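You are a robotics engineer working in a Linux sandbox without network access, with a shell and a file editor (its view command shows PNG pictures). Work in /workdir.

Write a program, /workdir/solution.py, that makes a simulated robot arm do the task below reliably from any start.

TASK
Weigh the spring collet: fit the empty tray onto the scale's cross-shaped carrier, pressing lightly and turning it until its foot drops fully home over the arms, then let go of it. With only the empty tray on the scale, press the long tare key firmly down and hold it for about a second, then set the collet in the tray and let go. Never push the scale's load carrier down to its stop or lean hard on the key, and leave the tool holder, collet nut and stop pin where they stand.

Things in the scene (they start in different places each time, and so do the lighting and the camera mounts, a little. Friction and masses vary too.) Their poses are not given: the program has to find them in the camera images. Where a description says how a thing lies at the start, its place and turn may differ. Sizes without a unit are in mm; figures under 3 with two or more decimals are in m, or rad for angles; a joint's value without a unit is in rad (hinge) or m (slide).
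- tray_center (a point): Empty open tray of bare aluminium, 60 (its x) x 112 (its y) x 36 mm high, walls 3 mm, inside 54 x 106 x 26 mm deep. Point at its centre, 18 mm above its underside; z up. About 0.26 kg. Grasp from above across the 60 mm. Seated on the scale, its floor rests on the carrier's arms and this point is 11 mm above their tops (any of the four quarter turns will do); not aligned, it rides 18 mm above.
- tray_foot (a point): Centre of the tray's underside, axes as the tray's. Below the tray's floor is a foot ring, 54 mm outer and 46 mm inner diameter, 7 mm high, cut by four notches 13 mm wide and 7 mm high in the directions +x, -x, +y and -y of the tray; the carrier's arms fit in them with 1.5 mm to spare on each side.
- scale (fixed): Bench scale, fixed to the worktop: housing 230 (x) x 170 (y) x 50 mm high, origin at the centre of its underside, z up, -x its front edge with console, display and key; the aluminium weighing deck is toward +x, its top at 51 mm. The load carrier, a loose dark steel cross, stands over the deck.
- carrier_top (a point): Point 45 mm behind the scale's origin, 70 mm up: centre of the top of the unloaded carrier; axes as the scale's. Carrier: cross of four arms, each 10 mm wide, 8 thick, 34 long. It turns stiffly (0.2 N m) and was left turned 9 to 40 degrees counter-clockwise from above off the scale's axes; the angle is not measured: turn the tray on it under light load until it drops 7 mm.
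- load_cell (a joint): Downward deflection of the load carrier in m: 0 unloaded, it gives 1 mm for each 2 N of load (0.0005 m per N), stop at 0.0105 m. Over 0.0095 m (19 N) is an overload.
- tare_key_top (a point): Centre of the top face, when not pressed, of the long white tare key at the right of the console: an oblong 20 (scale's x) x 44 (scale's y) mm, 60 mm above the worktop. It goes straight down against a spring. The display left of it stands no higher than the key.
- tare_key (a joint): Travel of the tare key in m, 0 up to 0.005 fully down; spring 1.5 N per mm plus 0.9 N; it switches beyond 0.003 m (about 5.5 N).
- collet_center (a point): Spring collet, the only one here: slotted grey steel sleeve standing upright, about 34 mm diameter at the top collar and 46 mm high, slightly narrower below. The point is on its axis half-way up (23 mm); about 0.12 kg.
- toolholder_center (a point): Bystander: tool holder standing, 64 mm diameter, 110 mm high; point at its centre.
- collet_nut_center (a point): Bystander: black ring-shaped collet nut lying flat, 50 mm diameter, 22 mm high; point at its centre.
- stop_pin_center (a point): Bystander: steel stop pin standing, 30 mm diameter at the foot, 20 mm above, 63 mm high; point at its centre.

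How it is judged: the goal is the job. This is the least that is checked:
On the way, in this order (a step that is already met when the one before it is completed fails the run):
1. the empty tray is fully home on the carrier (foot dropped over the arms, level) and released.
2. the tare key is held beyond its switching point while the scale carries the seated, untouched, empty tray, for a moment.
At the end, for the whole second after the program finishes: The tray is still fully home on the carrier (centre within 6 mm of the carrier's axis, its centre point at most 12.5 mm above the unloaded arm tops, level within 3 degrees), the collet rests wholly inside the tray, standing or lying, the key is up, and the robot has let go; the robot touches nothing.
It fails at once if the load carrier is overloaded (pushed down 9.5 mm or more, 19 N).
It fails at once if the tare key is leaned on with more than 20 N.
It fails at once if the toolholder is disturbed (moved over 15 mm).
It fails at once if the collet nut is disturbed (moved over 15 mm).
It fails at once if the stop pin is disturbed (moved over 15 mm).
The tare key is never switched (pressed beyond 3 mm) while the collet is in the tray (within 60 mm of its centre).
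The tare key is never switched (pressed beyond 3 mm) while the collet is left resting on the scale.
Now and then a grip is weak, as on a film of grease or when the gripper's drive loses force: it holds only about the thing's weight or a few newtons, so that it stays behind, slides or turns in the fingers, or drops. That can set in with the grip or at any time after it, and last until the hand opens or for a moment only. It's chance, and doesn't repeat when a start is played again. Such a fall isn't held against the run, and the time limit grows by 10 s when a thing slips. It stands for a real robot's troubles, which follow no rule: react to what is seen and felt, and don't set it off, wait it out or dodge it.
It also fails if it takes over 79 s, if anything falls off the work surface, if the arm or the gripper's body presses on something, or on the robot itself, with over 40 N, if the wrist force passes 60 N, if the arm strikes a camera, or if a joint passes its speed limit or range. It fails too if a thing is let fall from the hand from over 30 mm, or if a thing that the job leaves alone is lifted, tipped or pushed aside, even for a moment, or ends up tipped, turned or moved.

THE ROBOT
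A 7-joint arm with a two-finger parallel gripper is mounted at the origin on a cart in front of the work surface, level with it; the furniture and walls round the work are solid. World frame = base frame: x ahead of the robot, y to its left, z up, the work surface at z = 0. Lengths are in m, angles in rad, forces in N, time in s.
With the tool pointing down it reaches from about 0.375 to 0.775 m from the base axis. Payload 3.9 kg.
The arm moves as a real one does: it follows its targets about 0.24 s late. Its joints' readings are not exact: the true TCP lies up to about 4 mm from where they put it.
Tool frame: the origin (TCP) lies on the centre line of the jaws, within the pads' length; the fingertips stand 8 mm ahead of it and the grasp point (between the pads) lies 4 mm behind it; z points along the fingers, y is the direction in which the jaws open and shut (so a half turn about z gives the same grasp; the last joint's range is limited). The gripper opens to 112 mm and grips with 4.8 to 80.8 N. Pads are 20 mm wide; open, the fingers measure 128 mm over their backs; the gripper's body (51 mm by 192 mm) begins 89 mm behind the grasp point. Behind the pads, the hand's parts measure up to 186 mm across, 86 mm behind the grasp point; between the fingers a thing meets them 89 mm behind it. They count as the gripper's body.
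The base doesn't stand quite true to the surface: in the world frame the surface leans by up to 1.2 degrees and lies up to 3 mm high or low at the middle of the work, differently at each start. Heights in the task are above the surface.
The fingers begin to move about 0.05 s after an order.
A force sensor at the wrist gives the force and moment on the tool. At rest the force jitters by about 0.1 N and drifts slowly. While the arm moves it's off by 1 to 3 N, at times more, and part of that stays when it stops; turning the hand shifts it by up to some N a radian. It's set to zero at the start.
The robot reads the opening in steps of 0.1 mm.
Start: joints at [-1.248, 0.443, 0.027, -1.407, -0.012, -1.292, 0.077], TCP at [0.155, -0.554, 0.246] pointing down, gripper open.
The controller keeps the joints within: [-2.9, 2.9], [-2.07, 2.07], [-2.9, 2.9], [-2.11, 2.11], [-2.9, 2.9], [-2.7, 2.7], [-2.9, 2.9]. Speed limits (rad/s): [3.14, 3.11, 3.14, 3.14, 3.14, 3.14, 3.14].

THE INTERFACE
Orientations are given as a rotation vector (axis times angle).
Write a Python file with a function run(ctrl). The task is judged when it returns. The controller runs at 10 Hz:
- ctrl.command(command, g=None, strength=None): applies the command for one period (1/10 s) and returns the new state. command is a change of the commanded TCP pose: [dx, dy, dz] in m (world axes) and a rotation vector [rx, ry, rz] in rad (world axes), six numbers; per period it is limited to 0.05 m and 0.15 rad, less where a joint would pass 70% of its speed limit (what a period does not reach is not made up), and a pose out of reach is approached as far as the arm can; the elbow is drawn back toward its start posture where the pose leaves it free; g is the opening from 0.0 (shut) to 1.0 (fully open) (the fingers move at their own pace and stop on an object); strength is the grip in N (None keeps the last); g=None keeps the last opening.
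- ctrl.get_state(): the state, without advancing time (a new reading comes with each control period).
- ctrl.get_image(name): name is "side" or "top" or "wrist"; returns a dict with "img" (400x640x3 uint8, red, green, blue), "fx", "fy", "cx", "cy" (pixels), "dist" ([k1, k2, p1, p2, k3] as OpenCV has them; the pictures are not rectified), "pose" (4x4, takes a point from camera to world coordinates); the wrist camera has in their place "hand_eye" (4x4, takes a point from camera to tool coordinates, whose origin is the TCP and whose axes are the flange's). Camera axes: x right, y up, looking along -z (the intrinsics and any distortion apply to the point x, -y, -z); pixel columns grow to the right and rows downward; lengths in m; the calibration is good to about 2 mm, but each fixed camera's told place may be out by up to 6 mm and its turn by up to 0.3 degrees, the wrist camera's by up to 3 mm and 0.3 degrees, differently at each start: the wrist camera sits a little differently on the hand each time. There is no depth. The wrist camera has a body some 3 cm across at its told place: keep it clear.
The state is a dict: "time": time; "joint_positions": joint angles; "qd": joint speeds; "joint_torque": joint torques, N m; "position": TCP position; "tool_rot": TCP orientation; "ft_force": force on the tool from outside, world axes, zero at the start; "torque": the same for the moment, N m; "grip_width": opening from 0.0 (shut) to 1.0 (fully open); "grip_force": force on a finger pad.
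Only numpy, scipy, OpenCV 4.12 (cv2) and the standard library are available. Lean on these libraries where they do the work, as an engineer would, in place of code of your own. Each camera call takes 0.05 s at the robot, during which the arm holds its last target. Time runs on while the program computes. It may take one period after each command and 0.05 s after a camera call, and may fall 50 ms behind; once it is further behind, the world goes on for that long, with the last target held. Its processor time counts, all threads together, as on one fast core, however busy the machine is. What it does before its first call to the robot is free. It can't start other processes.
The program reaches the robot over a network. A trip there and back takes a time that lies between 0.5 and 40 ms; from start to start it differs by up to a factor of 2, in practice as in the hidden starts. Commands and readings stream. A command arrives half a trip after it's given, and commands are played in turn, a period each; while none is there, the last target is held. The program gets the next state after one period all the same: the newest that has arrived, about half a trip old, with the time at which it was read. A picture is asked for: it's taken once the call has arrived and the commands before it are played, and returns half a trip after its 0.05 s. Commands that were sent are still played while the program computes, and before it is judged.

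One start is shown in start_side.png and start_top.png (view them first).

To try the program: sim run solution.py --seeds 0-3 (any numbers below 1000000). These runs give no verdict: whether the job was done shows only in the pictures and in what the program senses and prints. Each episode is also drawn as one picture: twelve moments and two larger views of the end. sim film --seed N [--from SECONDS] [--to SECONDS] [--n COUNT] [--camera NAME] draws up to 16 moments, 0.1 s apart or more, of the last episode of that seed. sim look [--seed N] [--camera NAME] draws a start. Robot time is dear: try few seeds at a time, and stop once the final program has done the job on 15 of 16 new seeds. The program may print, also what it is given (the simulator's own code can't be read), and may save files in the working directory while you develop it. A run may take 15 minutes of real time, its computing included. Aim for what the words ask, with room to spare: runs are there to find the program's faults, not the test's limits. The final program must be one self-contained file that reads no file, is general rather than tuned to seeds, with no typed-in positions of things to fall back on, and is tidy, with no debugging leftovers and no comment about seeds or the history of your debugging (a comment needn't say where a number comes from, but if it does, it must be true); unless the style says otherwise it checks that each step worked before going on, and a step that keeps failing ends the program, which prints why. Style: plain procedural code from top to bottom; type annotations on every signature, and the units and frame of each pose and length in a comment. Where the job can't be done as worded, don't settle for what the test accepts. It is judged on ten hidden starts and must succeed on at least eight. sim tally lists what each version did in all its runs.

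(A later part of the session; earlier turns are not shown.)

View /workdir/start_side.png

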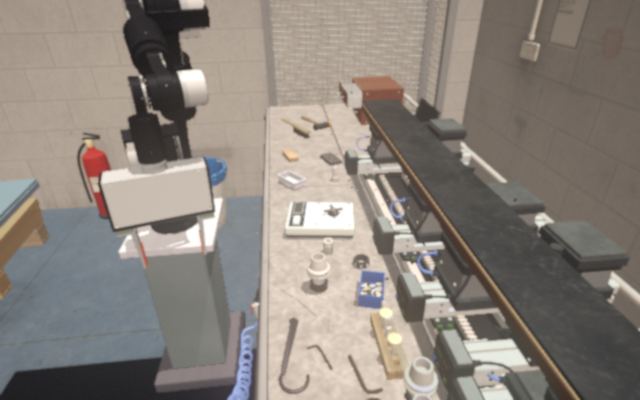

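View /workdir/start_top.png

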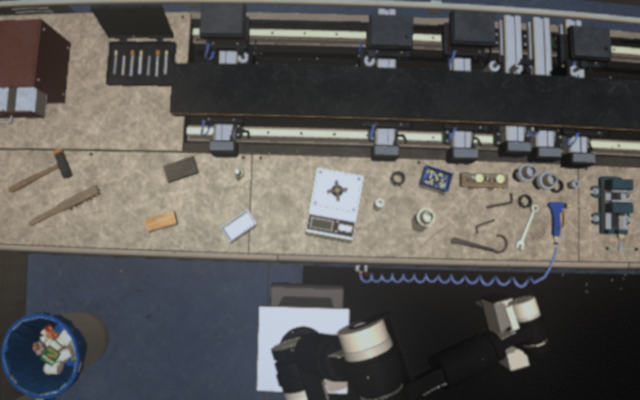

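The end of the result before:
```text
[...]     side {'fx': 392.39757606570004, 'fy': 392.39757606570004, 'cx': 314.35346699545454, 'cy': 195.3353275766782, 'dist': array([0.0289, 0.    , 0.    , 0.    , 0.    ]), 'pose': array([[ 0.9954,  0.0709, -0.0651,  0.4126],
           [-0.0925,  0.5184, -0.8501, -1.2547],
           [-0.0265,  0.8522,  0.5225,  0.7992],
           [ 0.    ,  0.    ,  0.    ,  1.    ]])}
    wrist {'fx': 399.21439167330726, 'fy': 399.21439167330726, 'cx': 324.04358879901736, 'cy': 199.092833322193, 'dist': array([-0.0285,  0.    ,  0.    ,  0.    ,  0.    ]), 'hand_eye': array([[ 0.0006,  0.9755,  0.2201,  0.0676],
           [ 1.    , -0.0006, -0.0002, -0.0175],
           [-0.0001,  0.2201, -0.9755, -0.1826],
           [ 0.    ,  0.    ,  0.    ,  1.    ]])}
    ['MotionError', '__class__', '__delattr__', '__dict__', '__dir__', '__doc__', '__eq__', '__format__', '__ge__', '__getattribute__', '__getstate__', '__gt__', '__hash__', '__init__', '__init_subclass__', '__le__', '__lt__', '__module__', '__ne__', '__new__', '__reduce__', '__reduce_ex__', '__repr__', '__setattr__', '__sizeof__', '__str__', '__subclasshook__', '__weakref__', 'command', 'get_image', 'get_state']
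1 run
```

```bash
cd /workdir; cat > lib.py <<'E'
import numpy as np, cv2, pickle
from scipy.spatial.transform import Rotation as R
np.set_printoptions(precision=4,suppress=True,linewidth=160)
def KD(im): return np.array([[im['fx'],0,im['cx']],[0,im['fy'],im['cy']],[0,0,1.]]),np.array(im['dist'])
def back(im,T,uv,z):
    K,D=KD(im); n=cv2.undistortPoints(np.array(uv,float).reshape(-1,1,2),K,D).reshape(-1,2)
    d=np.c_[n[:,0],-n[:,1],-np.ones(len(n))]@T[:3,:3].T
    return T[:3,3]+d*((z-T[2,3])/d[:,2])[:,None]
def down(yaw): return R.from_euler('z',yaw)*R.from_rotvec([np.pi,0,0])
class Arm:
    def __init__(s,c):
        s.c=c; st=c.get_state(); s.p=np.array(st['position']); s.r=R.from_rotvec(st['tool_rot']); s.log=[]; s.shots=[]
    def step(s,p,r,g=None,strength=None):
        st=s.c.command(np.r_[p-s.p,(r*s.r.inv()).as_rotvec()],g,strength); s.p=np.array(p); s.r=r
        s.log.append(dict(st,cp=s.p.copy(),cr=r.as_rotvec())); return st
    def move(s,p,yaw,v=0.3,settle=5,g=None):
        p=np.array(p,float); p0=s.p.copy(); r0=s.r; rv=(down(yaw)*r0.inv()).as_rotvec()
        n=int(np.ceil(max(np.linalg.norm(p-p0)/v/0.1*1.57,np.linalg.norm(rv)/0.13*1.57,2)))
        for i in range(1,n+1):
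            a=.5-.5*np.cos(np.pi*i/n); s.step(p0+a*(p-p0),R.from_rotvec(a*rv)*r0,g)
        s.wait(settle)
    def wait(s,n,g=None,strength=None):
        for i in range(n): s.step(s.p,s.r,g,strength)
    def shot(s,name='wrist'):
        im=s.c.get_image(name); im['state']=s.c.get_state(); s.shots.append(im); return im
    def save(s,f): pickle.dump((s.log,s.shots),open(f,'wb'))
E
python3 -c "
from lib import *
s,o=pickle.load(open('d/p0.pkl','rb'));t=o['top']
f=lambda x,y:(160+x/2.5,120+y/2.5)
for n,p,z in [('car',f(310,157),.07),('key',f(363,239),.06),('tray',f(500,252),.03),('collet',f(47,301),.04),('pin',f(131,155),.05),('holder',f(540,122),.1),('nut',f(591,163),.02),('edge',f(400,330),0),('back',f(400,85),0),('box',f(680,130),0),('blk',f(0,260),0)]: print(n,back(t,t['pose'],p,z))
"
```

```text
car [[0.5767 0.0676 0.07  ]]
key [[ 0.4649 -0.0017  0.06  ]]
tray [[ 0.4437 -0.1902  0.03  ]]
collet [[0.3879 0.4358 0.04  ]]
pin [[0.5861 0.3142 0.05  ]]
holder [[ 0.6151 -0.2398  0.1   ]]
nut [[ 0.5654 -0.3216  0.02  ]]
edge [[ 0.337  -0.0506  0.    ]]
back [[ 0.6822 -0.0574  0.    ]]
box [[ 0.6118 -0.4543  0.    ]]
blk [[0.4455 0.514  0.    ]]
```

```bash
cd /workdir; cat > probe1.py <<'E'
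from lib import *
def run(ctrl):
    a=Arm(ctrl); a.shot('top'); a.shot('side'); a.shot()
    a.move([0.45,-0.2,0.33],0); a.shot()
    a.move([0.45,0.25,0.33],0); a.shot()
    a.move([0.54,0.0676,0.13],0); a.shot(); a.shot('side')
    a.wait(12,g=0.0); a.shot(); a.wait(10,g=0.53); a.shot(); a.wait(8,g=1.0)
    a.move([0.54,0.0676,0.13],1.57); a.shot(); a.shot('side')
    a.move([0.44,0.0,0.13],0); a.shot()
    a.move([0.42,-0.19,0.16],0); a.shot()
    a.move([0.39,0.42,0.14],0); a.shot()
    a.move([0.55,0.31,0.14],0); a.shot()
    a.save('d/p1.pkl')
E
sim run probe1.py --seeds 1; python3 -c "
from lib import *
l,s=pickle.load(open('d/p1.pkl','rb'))
ims=[x['img'][...,::-1] for x in s[3:]]
cv2.imwrite('m.png',np.vstack([np.hstack(ims[i:i+3]) for i in (0,3,6,9)]))
for x in l[:70]: print(round(x['time'],2),x['cp'],x['position'],x['ft_force'],x['grip_width'])
"
```

View /workdir/m.png

```text
seed 1: stopped at 0.00 s: the program stopped with an error, or used up its computing time (0.0 s)
  peaks (forces smoothed over 0.04 s; joint_speed as a share of its limit): {'wrist_N': 0.0, 'joint_speed': 0.0}
  printed:
    Traceback (most recent call last):
      File "/workdir/probe1.py", line 1, in <module>
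        from lib import *
    ModuleNotFoundError: No module named 'lib'
1 run
Traceback (most recent call last):
  File "<string>", line 3, in <module>
    l,s=pickle.load(open('d/p1.pkl','rb'))
                    ~~~~^^^^^^^^^^^^^^^^^
FileNotFoundError: [Errno 2] No such file or directory: 'd/p1.pkl'
```

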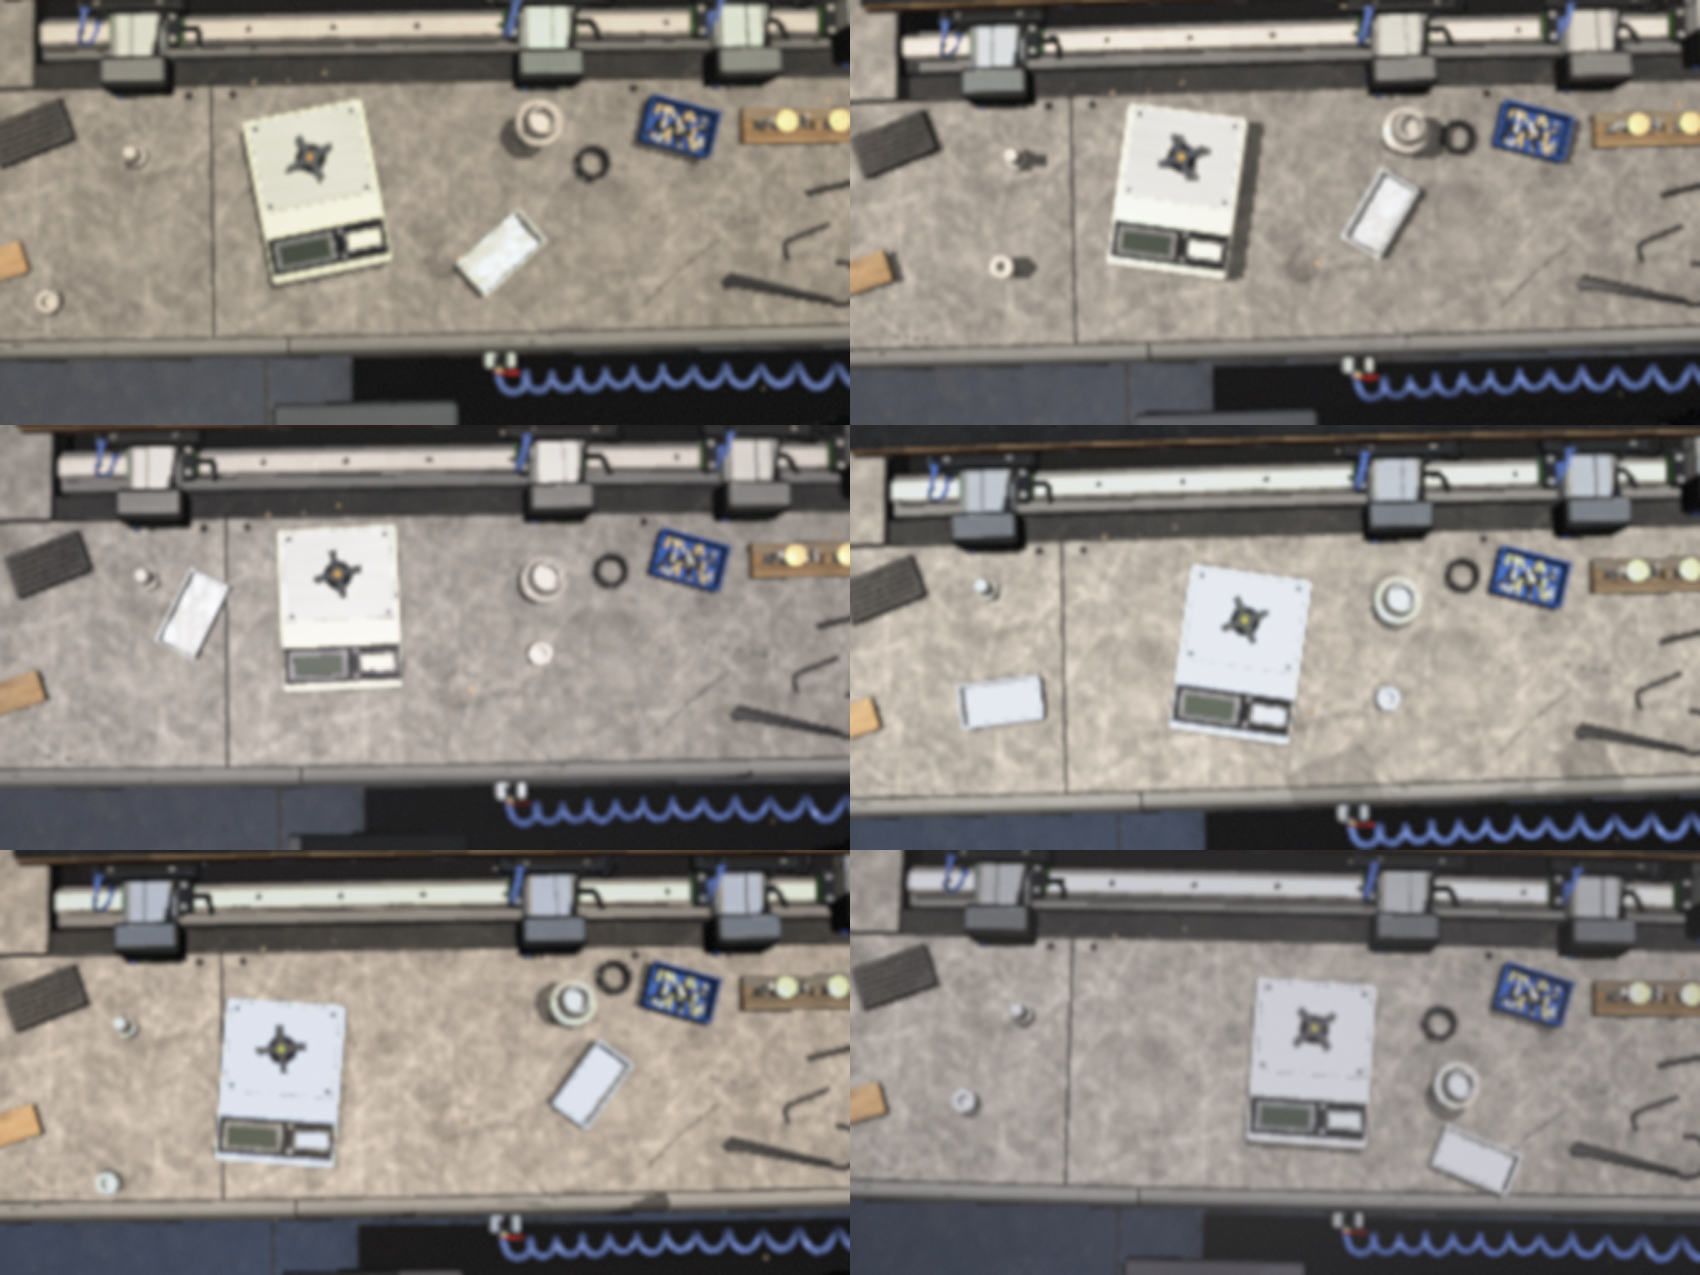

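```bash
cd /workdir; (cat lib.py; tail -n +2 probe1.py) > pr.py; sim run pr.py --seeds 1; python3 -c "
from lib import *
l,s=pickle.load(open('d/p1.pkl','rb'))
ims=[x['img'][...,::-1] for x in s[3:]]
cv2.imwrite('m.png',np.vstack([np.hstack(ims[i:i+3]) for i in (0,3,6,9)]))
for x in l[:110]: print(round(x['time'],2),x['cp'],x['position'],x['ft_force'],round(x['grip_width'],3))
"
```

View /workdir/m.png

```text
seed 1: ran (24.81 s)
  peaks (forces smoothed over 0.04 s; joint_speed as a share of its limit): {'wrist_N': 1.03, 'joint_speed': 0.37}
seed 1 drawn, picture: /workdir/pics/film_3_1.png
1 run
0.27 [ 0.1566 -0.5518  0.2461] [ 0.1554 -0.5532  0.2458] [-0.0221  0.0167 -0.0264] 1.0
0.37 [ 0.16   -0.5477  0.2471] [ 0.1554 -0.5532  0.2458] [ 0.0873 -0.0175 -0.0055] 1.0
0.47 [ 0.1658 -0.5408  0.2488] [ 0.1554 -0.5528  0.2457] [-0.2959 -0.3844  0.0752] 1.0
0.57 [ 0.1736 -0.5314  0.251 ] [ 0.1572 -0.5488  0.246 ] [-0.1876 -0.0051  0.2802] 1.0
0.67 [ 0.1836 -0.5195  0.2539] [ 0.1631 -0.5421  0.2478] [-0.3335 -0.0168 -0.6922] 1.0
0.77 [ 0.1953 -0.5054  0.2572] [ 0.1711 -0.5339  0.2505] [ 0.02    0.1572 -0.3098] 1.0
0.87 [ 0.2088 -0.4892  0.2611] [ 0.1808 -0.5231  0.2536] [-0.2918 -0.0285 -0.4878] 1.0
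0.97 [ 0.2238 -0.4712  0.2654] [ 0.1921 -0.5102  0.257 ] [ 0.2987  0.0146 -0.2112] 1.0
1.07 [ 0.24   -0.4518  0.27  ] [ 0.205  -0.4952  0.2607] [-0.7465 -0.1774  0.0065] 1.0
1.17 [ 0.2572 -0.4312  0.2749] [ 0.2196 -0.4786  0.2648] [-0.7955 -0.3418 -0.8803] 1.0
1.27 [ 0.2751 -0.4097  0.28  ] [ 0.2357 -0.4609  0.2693] [0.2043 0.4892 0.1239] 1.0
1.37 [ 0.2935 -0.3877  0.2853] [ 0.253  -0.4419  0.2741] [0.7296 0.4282 0.7062] 1.0
1.47 [ 0.312  -0.3655  0.2905] [ 0.2705 -0.421   0.2791] [ 0.5177  0.8077 -0.7026] 1.0
1.57 [ 0.3303 -0.3435  0.2958] [ 0.2886 -0.3995  0.2843] [-0.0035  0.7085 -0.3785] 1.0
1.67 [ 0.3482 -0.322   0.3009] [ 0.3068 -0.3777  0.2895] [-0.7099  1.2556 -0.08  ] 1.0
1.77 [ 0.3654 -0.3014  0.3058] [ 0.325  -0.3558  0.2947] [-0.4071  0.8976  0.1208] 1.0
1.87 [ 0.3816 -0.282   0.3105] [ 0.3428 -0.3342  0.2998] [0.2876 0.6998 1.9873] 1.0
1.97 [ 0.3966 -0.264   0.3147] [ 0.3593 -0.3126  0.3038] [0.4251 1.4677 0.5051] 1.0
2.07 [ 0.4101 -0.2479  0.3186] [ 0.374  -0.2917  0.3069] [ 0.1238  1.0769 -0.3192] 1.0
2.17 [ 0.4219 -0.2337  0.322 ] [ 0.389  -0.2733  0.3111] [ 0.9704  1.2711 -0.4974] 1.0
2.27 [ 0.4318 -0.2218  0.3248] [ 0.4029 -0.2563  0.3155] [1.075  0.8342 0.3324] 1.0
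2.37 [ 0.4397 -0.2124  0.327 ] [ 0.415  -0.2412  0.3203] [0.8629 1.2137 0.265 ] 1.0
2.47 [ 0.4454 -0.2055  0.3287] [ 0.4253 -0.2283  0.3255] [0.379  0.835  0.2507] 1.0
2.57 [ 0.4488 -0.2014  0.3297] [ 0.4343 -0.2184  0.3285] [ 0.5903  1.2295 -0.2112] 1.0
2.67 [ 0.45 -0.2   0.33] [ 0.441  -0.2107  0.3294] [0.4208 1.0167 0.6001] 1.0
2.77 [ 0.45 -0.2   0.33] [ 0.4464 -0.2042  0.3298] [0.1564 1.0991 0.2996] 1.0
2.87 [ 0.45 -0.2   0.33] [ 0.4493 -0.2008  0.3301] [0.5694 1.3718 0.0103] 1.0
2.97 [ 0.45 -0.2   0.33] [ 0.4497 -0.2009  0.3304] [0.0499 0.851  0.0506] 1.0
3.07 [ 0.45 -0.2   0.33] [ 0.4496 -0.2013  0.3306] [0.1179 0.8203 0.087 ] 1.0
3.17 [ 0.45 -0.2   0.33] [ 0.4496 -0.2018  0.3308] [0.1809 0.7684 0.061 ] 1.0
3.33 [ 0.45   -0.1981  0.33  ] [ 0.4498 -0.2011  0.3307] [0.1902 0.8554 0.0183] 1.0
3.42 [ 0.45   -0.1923  0.33  ] [ 0.4499 -0.2003  0.3306] [0.4165 0.8531 0.0743] 1.0
3.52 [ 0.45   -0.1829  0.33  ] [ 0.4502 -0.1982  0.3306] [-0.1203  0.6939 -0.1644] 1.0
3.62 [ 0.45   -0.1699  0.33  ] [ 0.4514 -0.1937  0.3305] [0.9202 0.0599 0.093 ] 1.0
3.73 [ 0.45   -0.1535  0.33  ] [ 0.4512 -0.1854  0.3289] [ 0.8464  0.6089 -0.6761] 1.0
3.83 [ 0.45   -0.1341  0.33  ] [ 0.4502 -0.1734  0.3288] [ 0.3804  0.2696 -0.4931] 1.0
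3.92 [ 0.45  -0.112  0.33 ] [ 0.4504 -0.1585  0.3298] [-0.2077  0.6008 -0.6964] 1.0
4.03 [ 0.45   -0.0875  0.33  ] [ 0.4501 -0.1412  0.3304] [-0.4446  0.7885 -0.2624] 1.0
4.12 [ 0.45   -0.0611  0.33  ] [ 0.4495 -0.1224  0.3305] [0.0153 0.018  0.0988] 1.0
4.22 [ 0.45   -0.0332  0.33  ] [ 0.4497 -0.0999  0.3306] [ 0.5685  0.1294 -0.3626] 1.0
4.33 [ 0.45   -0.0044  0.33  ] [ 0.4501 -0.0748  0.3307] [0.4086 0.5248 0.0213] 1.0
4.42 [0.45  0.025 0.33 ] [ 0.4504 -0.048   0.3307] [ 0.2961 -0.0225  0.6666] 1.0
4.53 [0.45   0.0544 0.33  ] [ 0.4507 -0.0201  0.3308] [1.3577 0.9774 0.2721] 1.0
4.62 [0.45   0.0832 0.33  ] [0.4509 0.0089 0.3308] [1.3209 0.633  0.1344] 1.0
4.72 [0.45   0.1111 0.33  ] [0.4505 0.0384 0.3308] [0.7503 0.5678 0.4213] 1.0
4.83 [0.45   0.1375 0.33  ] [0.4485 0.0677 0.3309] [-0.028   1.5226 -0.3971] 1.0
4.92 [0.45  0.162 0.33 ] [0.4487 0.0955 0.332 ] [ 0.0036  1.0034 -0.3871] 1.0
5.03 [0.45   0.1841 0.33  ] [0.4494 0.1224 0.3322] [ 0.4732  0.7182 -0.0276] 1.0
5.12 [0.45   0.2035 0.33  ] [0.4492 0.1472 0.3322] [0.5706 0.6653 0.238 ] 1.0
5.22 [0.45   0.2199 0.33  ] [0.4491 0.1702 0.3322] [0.4033 1.6861 0.0716] 1.0
5.33 [0.45   0.2329 0.33  ] [0.4488 0.1905 0.3322] [-0.347   0.9723  0.2831] 1.0
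5.42 [0.45   0.2423 0.33  ] [0.4486 0.2082 0.3322] [ 0.1627  0.9875 -0.5714] 1.0
5.53 [0.45   0.2481 0.33  ] [0.4484 0.2227 0.3322] [0.4591 0.9778 0.4303] 1.0
5.62 [0.45 0.25 0.33] [0.4487 0.2349 0.332 ] [0.0432 1.3058 0.1151] 1.0
5.72 [0.45 0.25 0.33] [0.4485 0.2443 0.3314] [ 0.0566  1.7925 -0.2072] 1.0
5.83 [0.45 0.25 0.33] [0.449  0.2476 0.3308] [ 0.212   0.9843 -0.1279] 1.0
5.92 [0.45 0.25 0.33] [0.4497 0.2484 0.3307] [ 0.0524  1.0571 -0.1808] 1.0
6.03 [0.45 0.25 0.33] [0.4503 0.2485 0.3307] [ 0.1259  0.8024 -0.042 ] 1.0
6.12 [0.45 0.25 0.33] [0.4507 0.2484 0.3309] [ 0.2369  0.9372 -0.0622] 1.0
6.29 [0.451  0.248  0.3278] [0.4506 0.2488 0.3308] [ 0.1083  0.9885 -0.0248] 1.0
6.39 [0.4539 0.2421 0.3214] [0.4502 0.2485 0.3302] [-0.1319  1.2024  0.0603] 1.0
6.49 [0.4586 0.2326 0.3109] [0.4513 0.2466 0.3291] [-0.1673  0.704  -0.0833] 1.0
6.59 [0.4649 0.2198 0.2969] [0.4551 0.2428 0.3244] [0.1816 1.0058 0.6081] 1.0
6.69 [0.4725 0.2044 0.28  ] [0.4578 0.2363 0.3147] [-0.6228  0.9644  0.9989] 1.0
6.79 [0.4811 0.187  0.2609] [0.4628 0.2261 0.3018] [-0.4214  1.2916 -0.3568] 1.0
6.89 [0.4903 0.1683 0.2405] [0.4699 0.2124 0.2866] [0.2325 0.6656 0.0316] 1.0
6.99 [0.4997 0.1493 0.2195] [0.4782 0.1966 0.2692] [0.1434 0.9587 0.0799] 1.0
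7.09 [0.5089 0.1306 0.1991] [0.4871 0.1793 0.2501] [0.0836 1.2959 0.14  ] 1.0
7.19 [0.5175 0.1132 0.18  ] [0.4963 0.161  0.2302] [ 0.0246  1.2576 -0.3027] 1.0
7.29 [0.5251 0.0978 0.1631] [0.5053 0.1428 0.2102] [ 0.366 -0.168 -0.335] 1.0
7.39 [0.5314 0.085  0.1491] [0.5138 0.1253 0.1911] [ 0.0231  0.1556 -0.3068] 1.0
7.49 [0.5361 0.0755 0.1386] [0.5214 0.1093 0.1738] [0.534  0.2997 0.2725] 1.0
7.59 [0.539  0.0696 0.1322] [0.5278 0.0956 0.1589] [ 0.1795  0.5414 -0.5807] 1.0
7.69 [0.54   0.0676 0.13  ] [0.5328 0.0843 0.147 ] [ 0.2896  0.0383 -0.3902] 1.0
7.79 [0.54   0.0676 0.13  ] [0.5363 0.0761 0.1389] [0.097  0.1019 0.0165] 1.0
7.89 [0.54   0.0676 0.13  ] [0.5382 0.0714 0.1344] [ 0.3996  0.5861 -0.3904] 1.0
7.99 [0.54   0.0676 0.13  ] [0.5392 0.0693 0.1325] [0.4211 0.7625 0.3026] 1.0
8.09 [0.54   0.0676 0.13  ] [0.5395 0.068  0.1316] [0.2152 0.9974 0.1454] 1.0
8.19 [0.54   0.0676 0.13  ] [0.5395 0.0668 0.131 ] [ 0.3024  1.1535 -0.046 ] 1.0
8.41 [0.54   0.0676 0.13  ] [0.5392 0.0645 0.1302] [0.3395 0.72   0.0877] 0.981
8.51 [0.54   0.0676 0.13  ] [0.539  0.0649 0.13  ] [0.2584 0.7755 0.0643] 0.888
8.61 [0.54   0.0676 0.13  ] [0.5386 0.0657 0.1298] [ 0.2034  1.0843 -0.0038] 0.779
8.71 [0.54   0.0676 0.13  ] [0.5388 0.0663 0.1299] [ 0.2066  0.7595 -0.0211] 0.667
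8.81 [0.54   0.0676 0.13  ] [0.5394 0.0669 0.1302] [0.3434 0.9631 0.0519] 0.556
8.91 [0.54   0.0676 0.13  ] [0.5397 0.0671 0.1304] [ 0.0706  0.8087 -0.0198] 0.444
9.01 [0.54   0.0676 0.13  ] [0.5399 0.0672 0.1305] [ 0.1188  0.867  -0.0394] 0.333
9.11 [0.54   0.0676 0.13  ] [0.54   0.0673 0.1306] [0.23   0.7231 0.0199] 0.222
9.21 [0.54   0.0676 0.13  ] [0.54   0.0673 0.1306] [0.1832 0.7725 0.1095] 0.11
9.31 [0.54   0.0676 0.13  ] [0.5401 0.0673 0.1306] [0.2144 0.8894 0.0207] 0.019
9.41 [0.54   0.0676 0.13  ] [0.5402 0.0673 0.1306] [0.2098 0.9093 0.1133] 0.004
9.51 [0.54   0.0676 0.13  ] [0.5402 0.0673 0.1306] [0.2007 0.8198 0.0422] 0.004
9.68 [0.54   0.0676 0.13  ] [0.5402 0.0673 0.1306] [0.2916 0.8973 0.0375] 0.022
9.78 [0.54   0.0676 0.13  ] [0.5403 0.0673 0.1306] [0.1633 0.8817 0.1423] 0.116
9.88 [0.54   0.0676 0.13  ] [0.5403 0.0673 0.1307] [0.1809 0.893  0.1062] 0.226
9.97 [0.54   0.0676 0.13  ] [0.5403 0.0673 0.1306] [0.1605 0.8925 0.0648] 0.337
10.07 [0.54   0.0676 0.13  ] [0.5403 0.0673 0.1306] [0.1865 0.8067 0.0915] 0.448
10.18 [0.54   0.0676 0.13  ] [0.5403 0.0673 0.1307] [0.17   0.8461 0.1134] 0.519
10.28 [0.54   0.0676 0.13  ] [0.5403 0.0673 0.1307] [ 0.1976  0.8073 -0.0109] 0.529
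10.38 [0.54   0.0676 0.13  ] [0.5404 0.0673 0.1307] [0.2114 0.8613 0.0761] 0.53
10.47 [0.54   0.0676 0.13  ] [0.5404 0.0673 0.1307] [0.2084 0.8197 0.0744] 0.53
10.57 [0.54   0.0676 0.13  ] [0.5404 0.0673 0.1306] [0.1745 0.8112 0.1157] 0.53
10.74 [0.54   0.0676 0.13  ] [0.5404 0.0673 0.1306] [0.3082 0.8146 0.1372] 0.548
10.84 [0.54   0.0676 0.13  ] [0.5404 0.0673 0.1306] [0.2458 0.7949 0.082 ] 0.642
10.94 [0.54   0.0676 0.13  ] [0.5404 0.0673 0.1306] [0.2621 0.8456 0.1766] 0.752
11.04 [0.54   0.0676 0.13  ] [0.5404 0.0673 0.1307] [0.2524 0.774  0.0833] 0.862
11.14 [0.54   0.0676 0.13  ] [0.5403 0.0673 0.1306] [0.2803 0.8179 0.0042] 0.968
11.24 [0.54   0.0676 0.13  ] [0.5401 0.0673 0.1306] [0.251  0.7893 0.0307] 0.997
11.34 [0.54   0.0676 0.13  ] [0.5401 0.0673 0.1307] [0.237  0.7212 0.097 ] 1.0
11.44 [0.54   0.0676 0.13  ] [0.54   0.0673 0.1306] [0.3201 0.6422 0.1412] 1.0
11.54 [0.54   0.0676 0.13  ] [0.5401 0.0673 0.1307] [0.2208 0.7389 0.1131] 1.0
```

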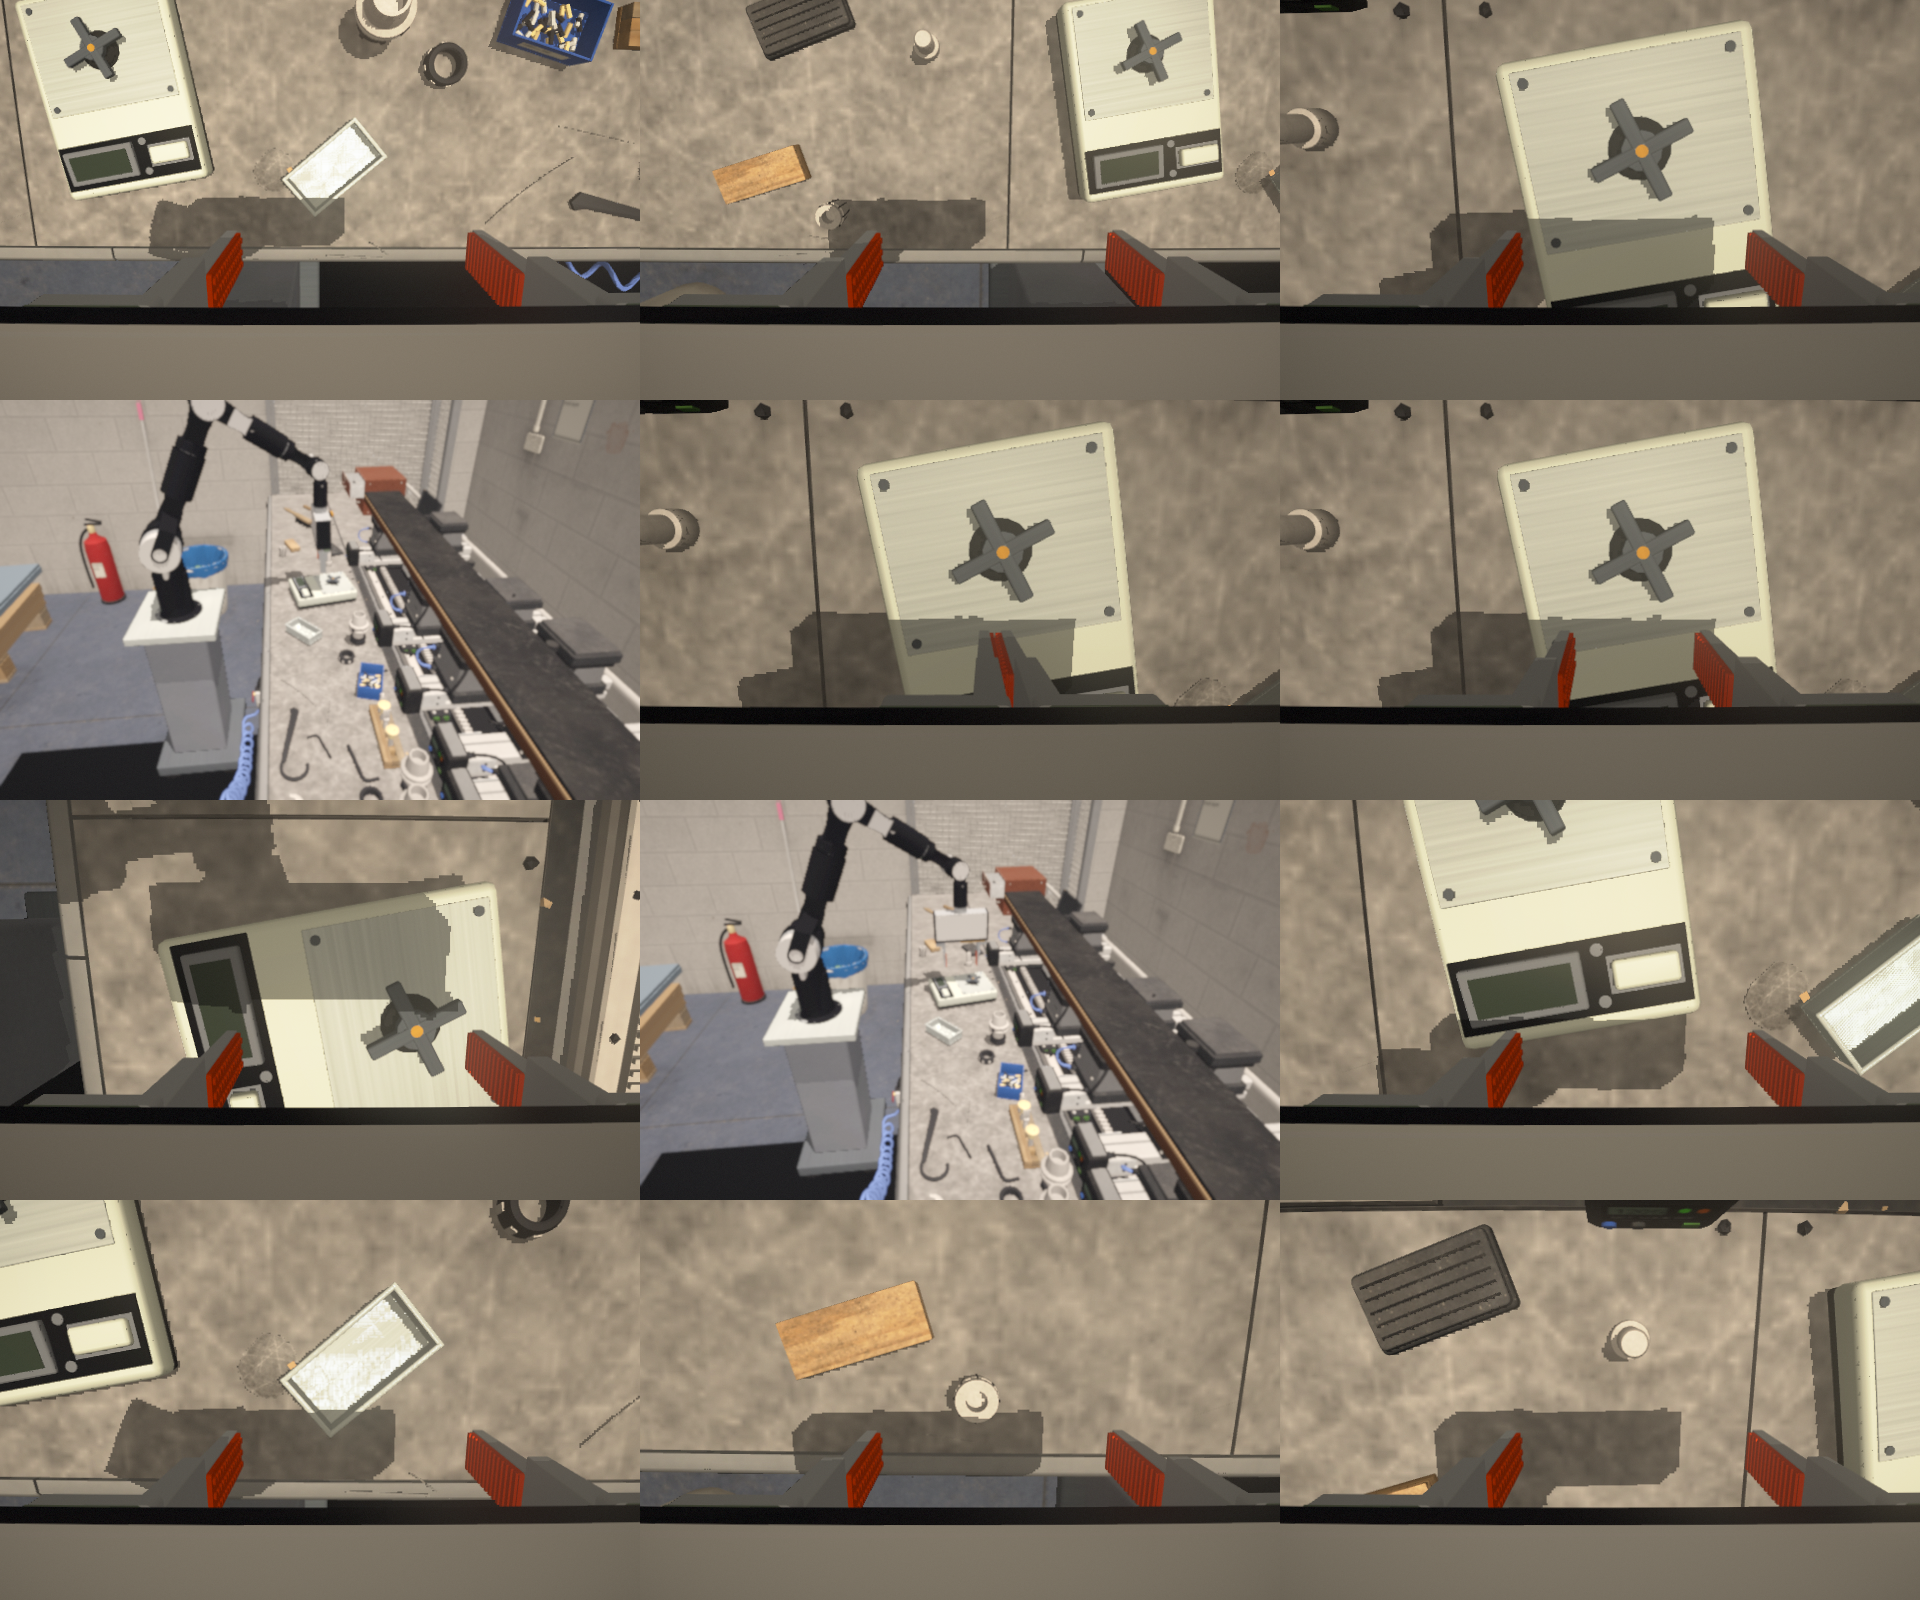

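```bash
cd /workdir; python3 -c "
from lib import *
l,s=pickle.load(open('d/p1.pkl','rb'))
def c(i,x,y,w=200,h=150): return cv2.resize(s[i]['img'][y-h//2:y+h//2,x-w//2:x+w//2,::-1],(640,480),interpolation=cv2.INTER_CUBIC)
ims=[c(5,362,150),c(11,360,185),c(12,362,160,240,180),c(13,336,198,100,76),c(4,190,215,100,76),c(14,350,140,100,76),c(7,360,260,120,90),c(8,300,260,120,90),c(8,420,260,120,90)]
cv2.imwrite('m.png',np.vstack([np.hstack(ims[i:i+3]) for i in (0,3,6)]))
for i in (3,4,5,7,8,9):
  im=s[i];st=im['state'];T=np.eye(4);T[:3,:3]=R.from_rotvec(st['tool_rot']).as_matrix();T[:3,3]=st['position'];T=T@im['hand_eye']
  h=cv2.cvtColor(im['img'],cv2.COLOR_RGB2HSV);m=cv2.inRange(h,(10,140,170),(25,255,255));n,_,stt,cen=cv2.connectedComponentsWithStats(m)
  for k in range(1,n):
    if 20<stt[k,4]<200: print(i,stt[k,4],cen[k],back(im,T,cen[k],.07),st['joint_positions'])
"
```

View /workdir/m.png

View /workdir/pics/film_3_1.png

```text
3 70 [635.2429  23.1857] [[ 0.6087 -0.5151  0.07  ]] [-0.5446  0.1932  0.2521 -1.5298 -0.0515 -1.4235 -0.2897]
3 43 [90.3953 47.0698] [[0.5825 0.0629 0.07  ]] [-0.5446  0.1932  0.2521 -1.5298 -0.0515 -1.4235 -0.2897]
4 38 [512.5     50.6316] [[0.581  0.0642 0.07  ]] [ 0.3477  0.2338  0.3021 -1.4792 -0.0748 -1.4379  0.6535]
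5 122 [361.5    150.6066] [[0.5824 0.0606 0.07  ]] [ 0.1517  0.4792  0.0578 -1.6781 -0.0323 -0.9847  0.2233]
7 125 [362.488 152.048] [[0.5824 0.0614 0.07  ]] [ 0.1738  0.4852  0.03   -1.6705 -0.0172 -0.9844  0.2097]
8 126 [362.7302 152.246 ] [[0.5825 0.0612 0.07  ]] [ 0.1845  0.488   0.0148 -1.6669 -0.0088 -0.9844  0.2025]
9 108 [416.5093 231.0556] [[0.5799 0.0584 0.07  ]] [ 0.0362  0.4577  0.2161 -1.7135 -0.1129 -0.9856 -1.2751]
```

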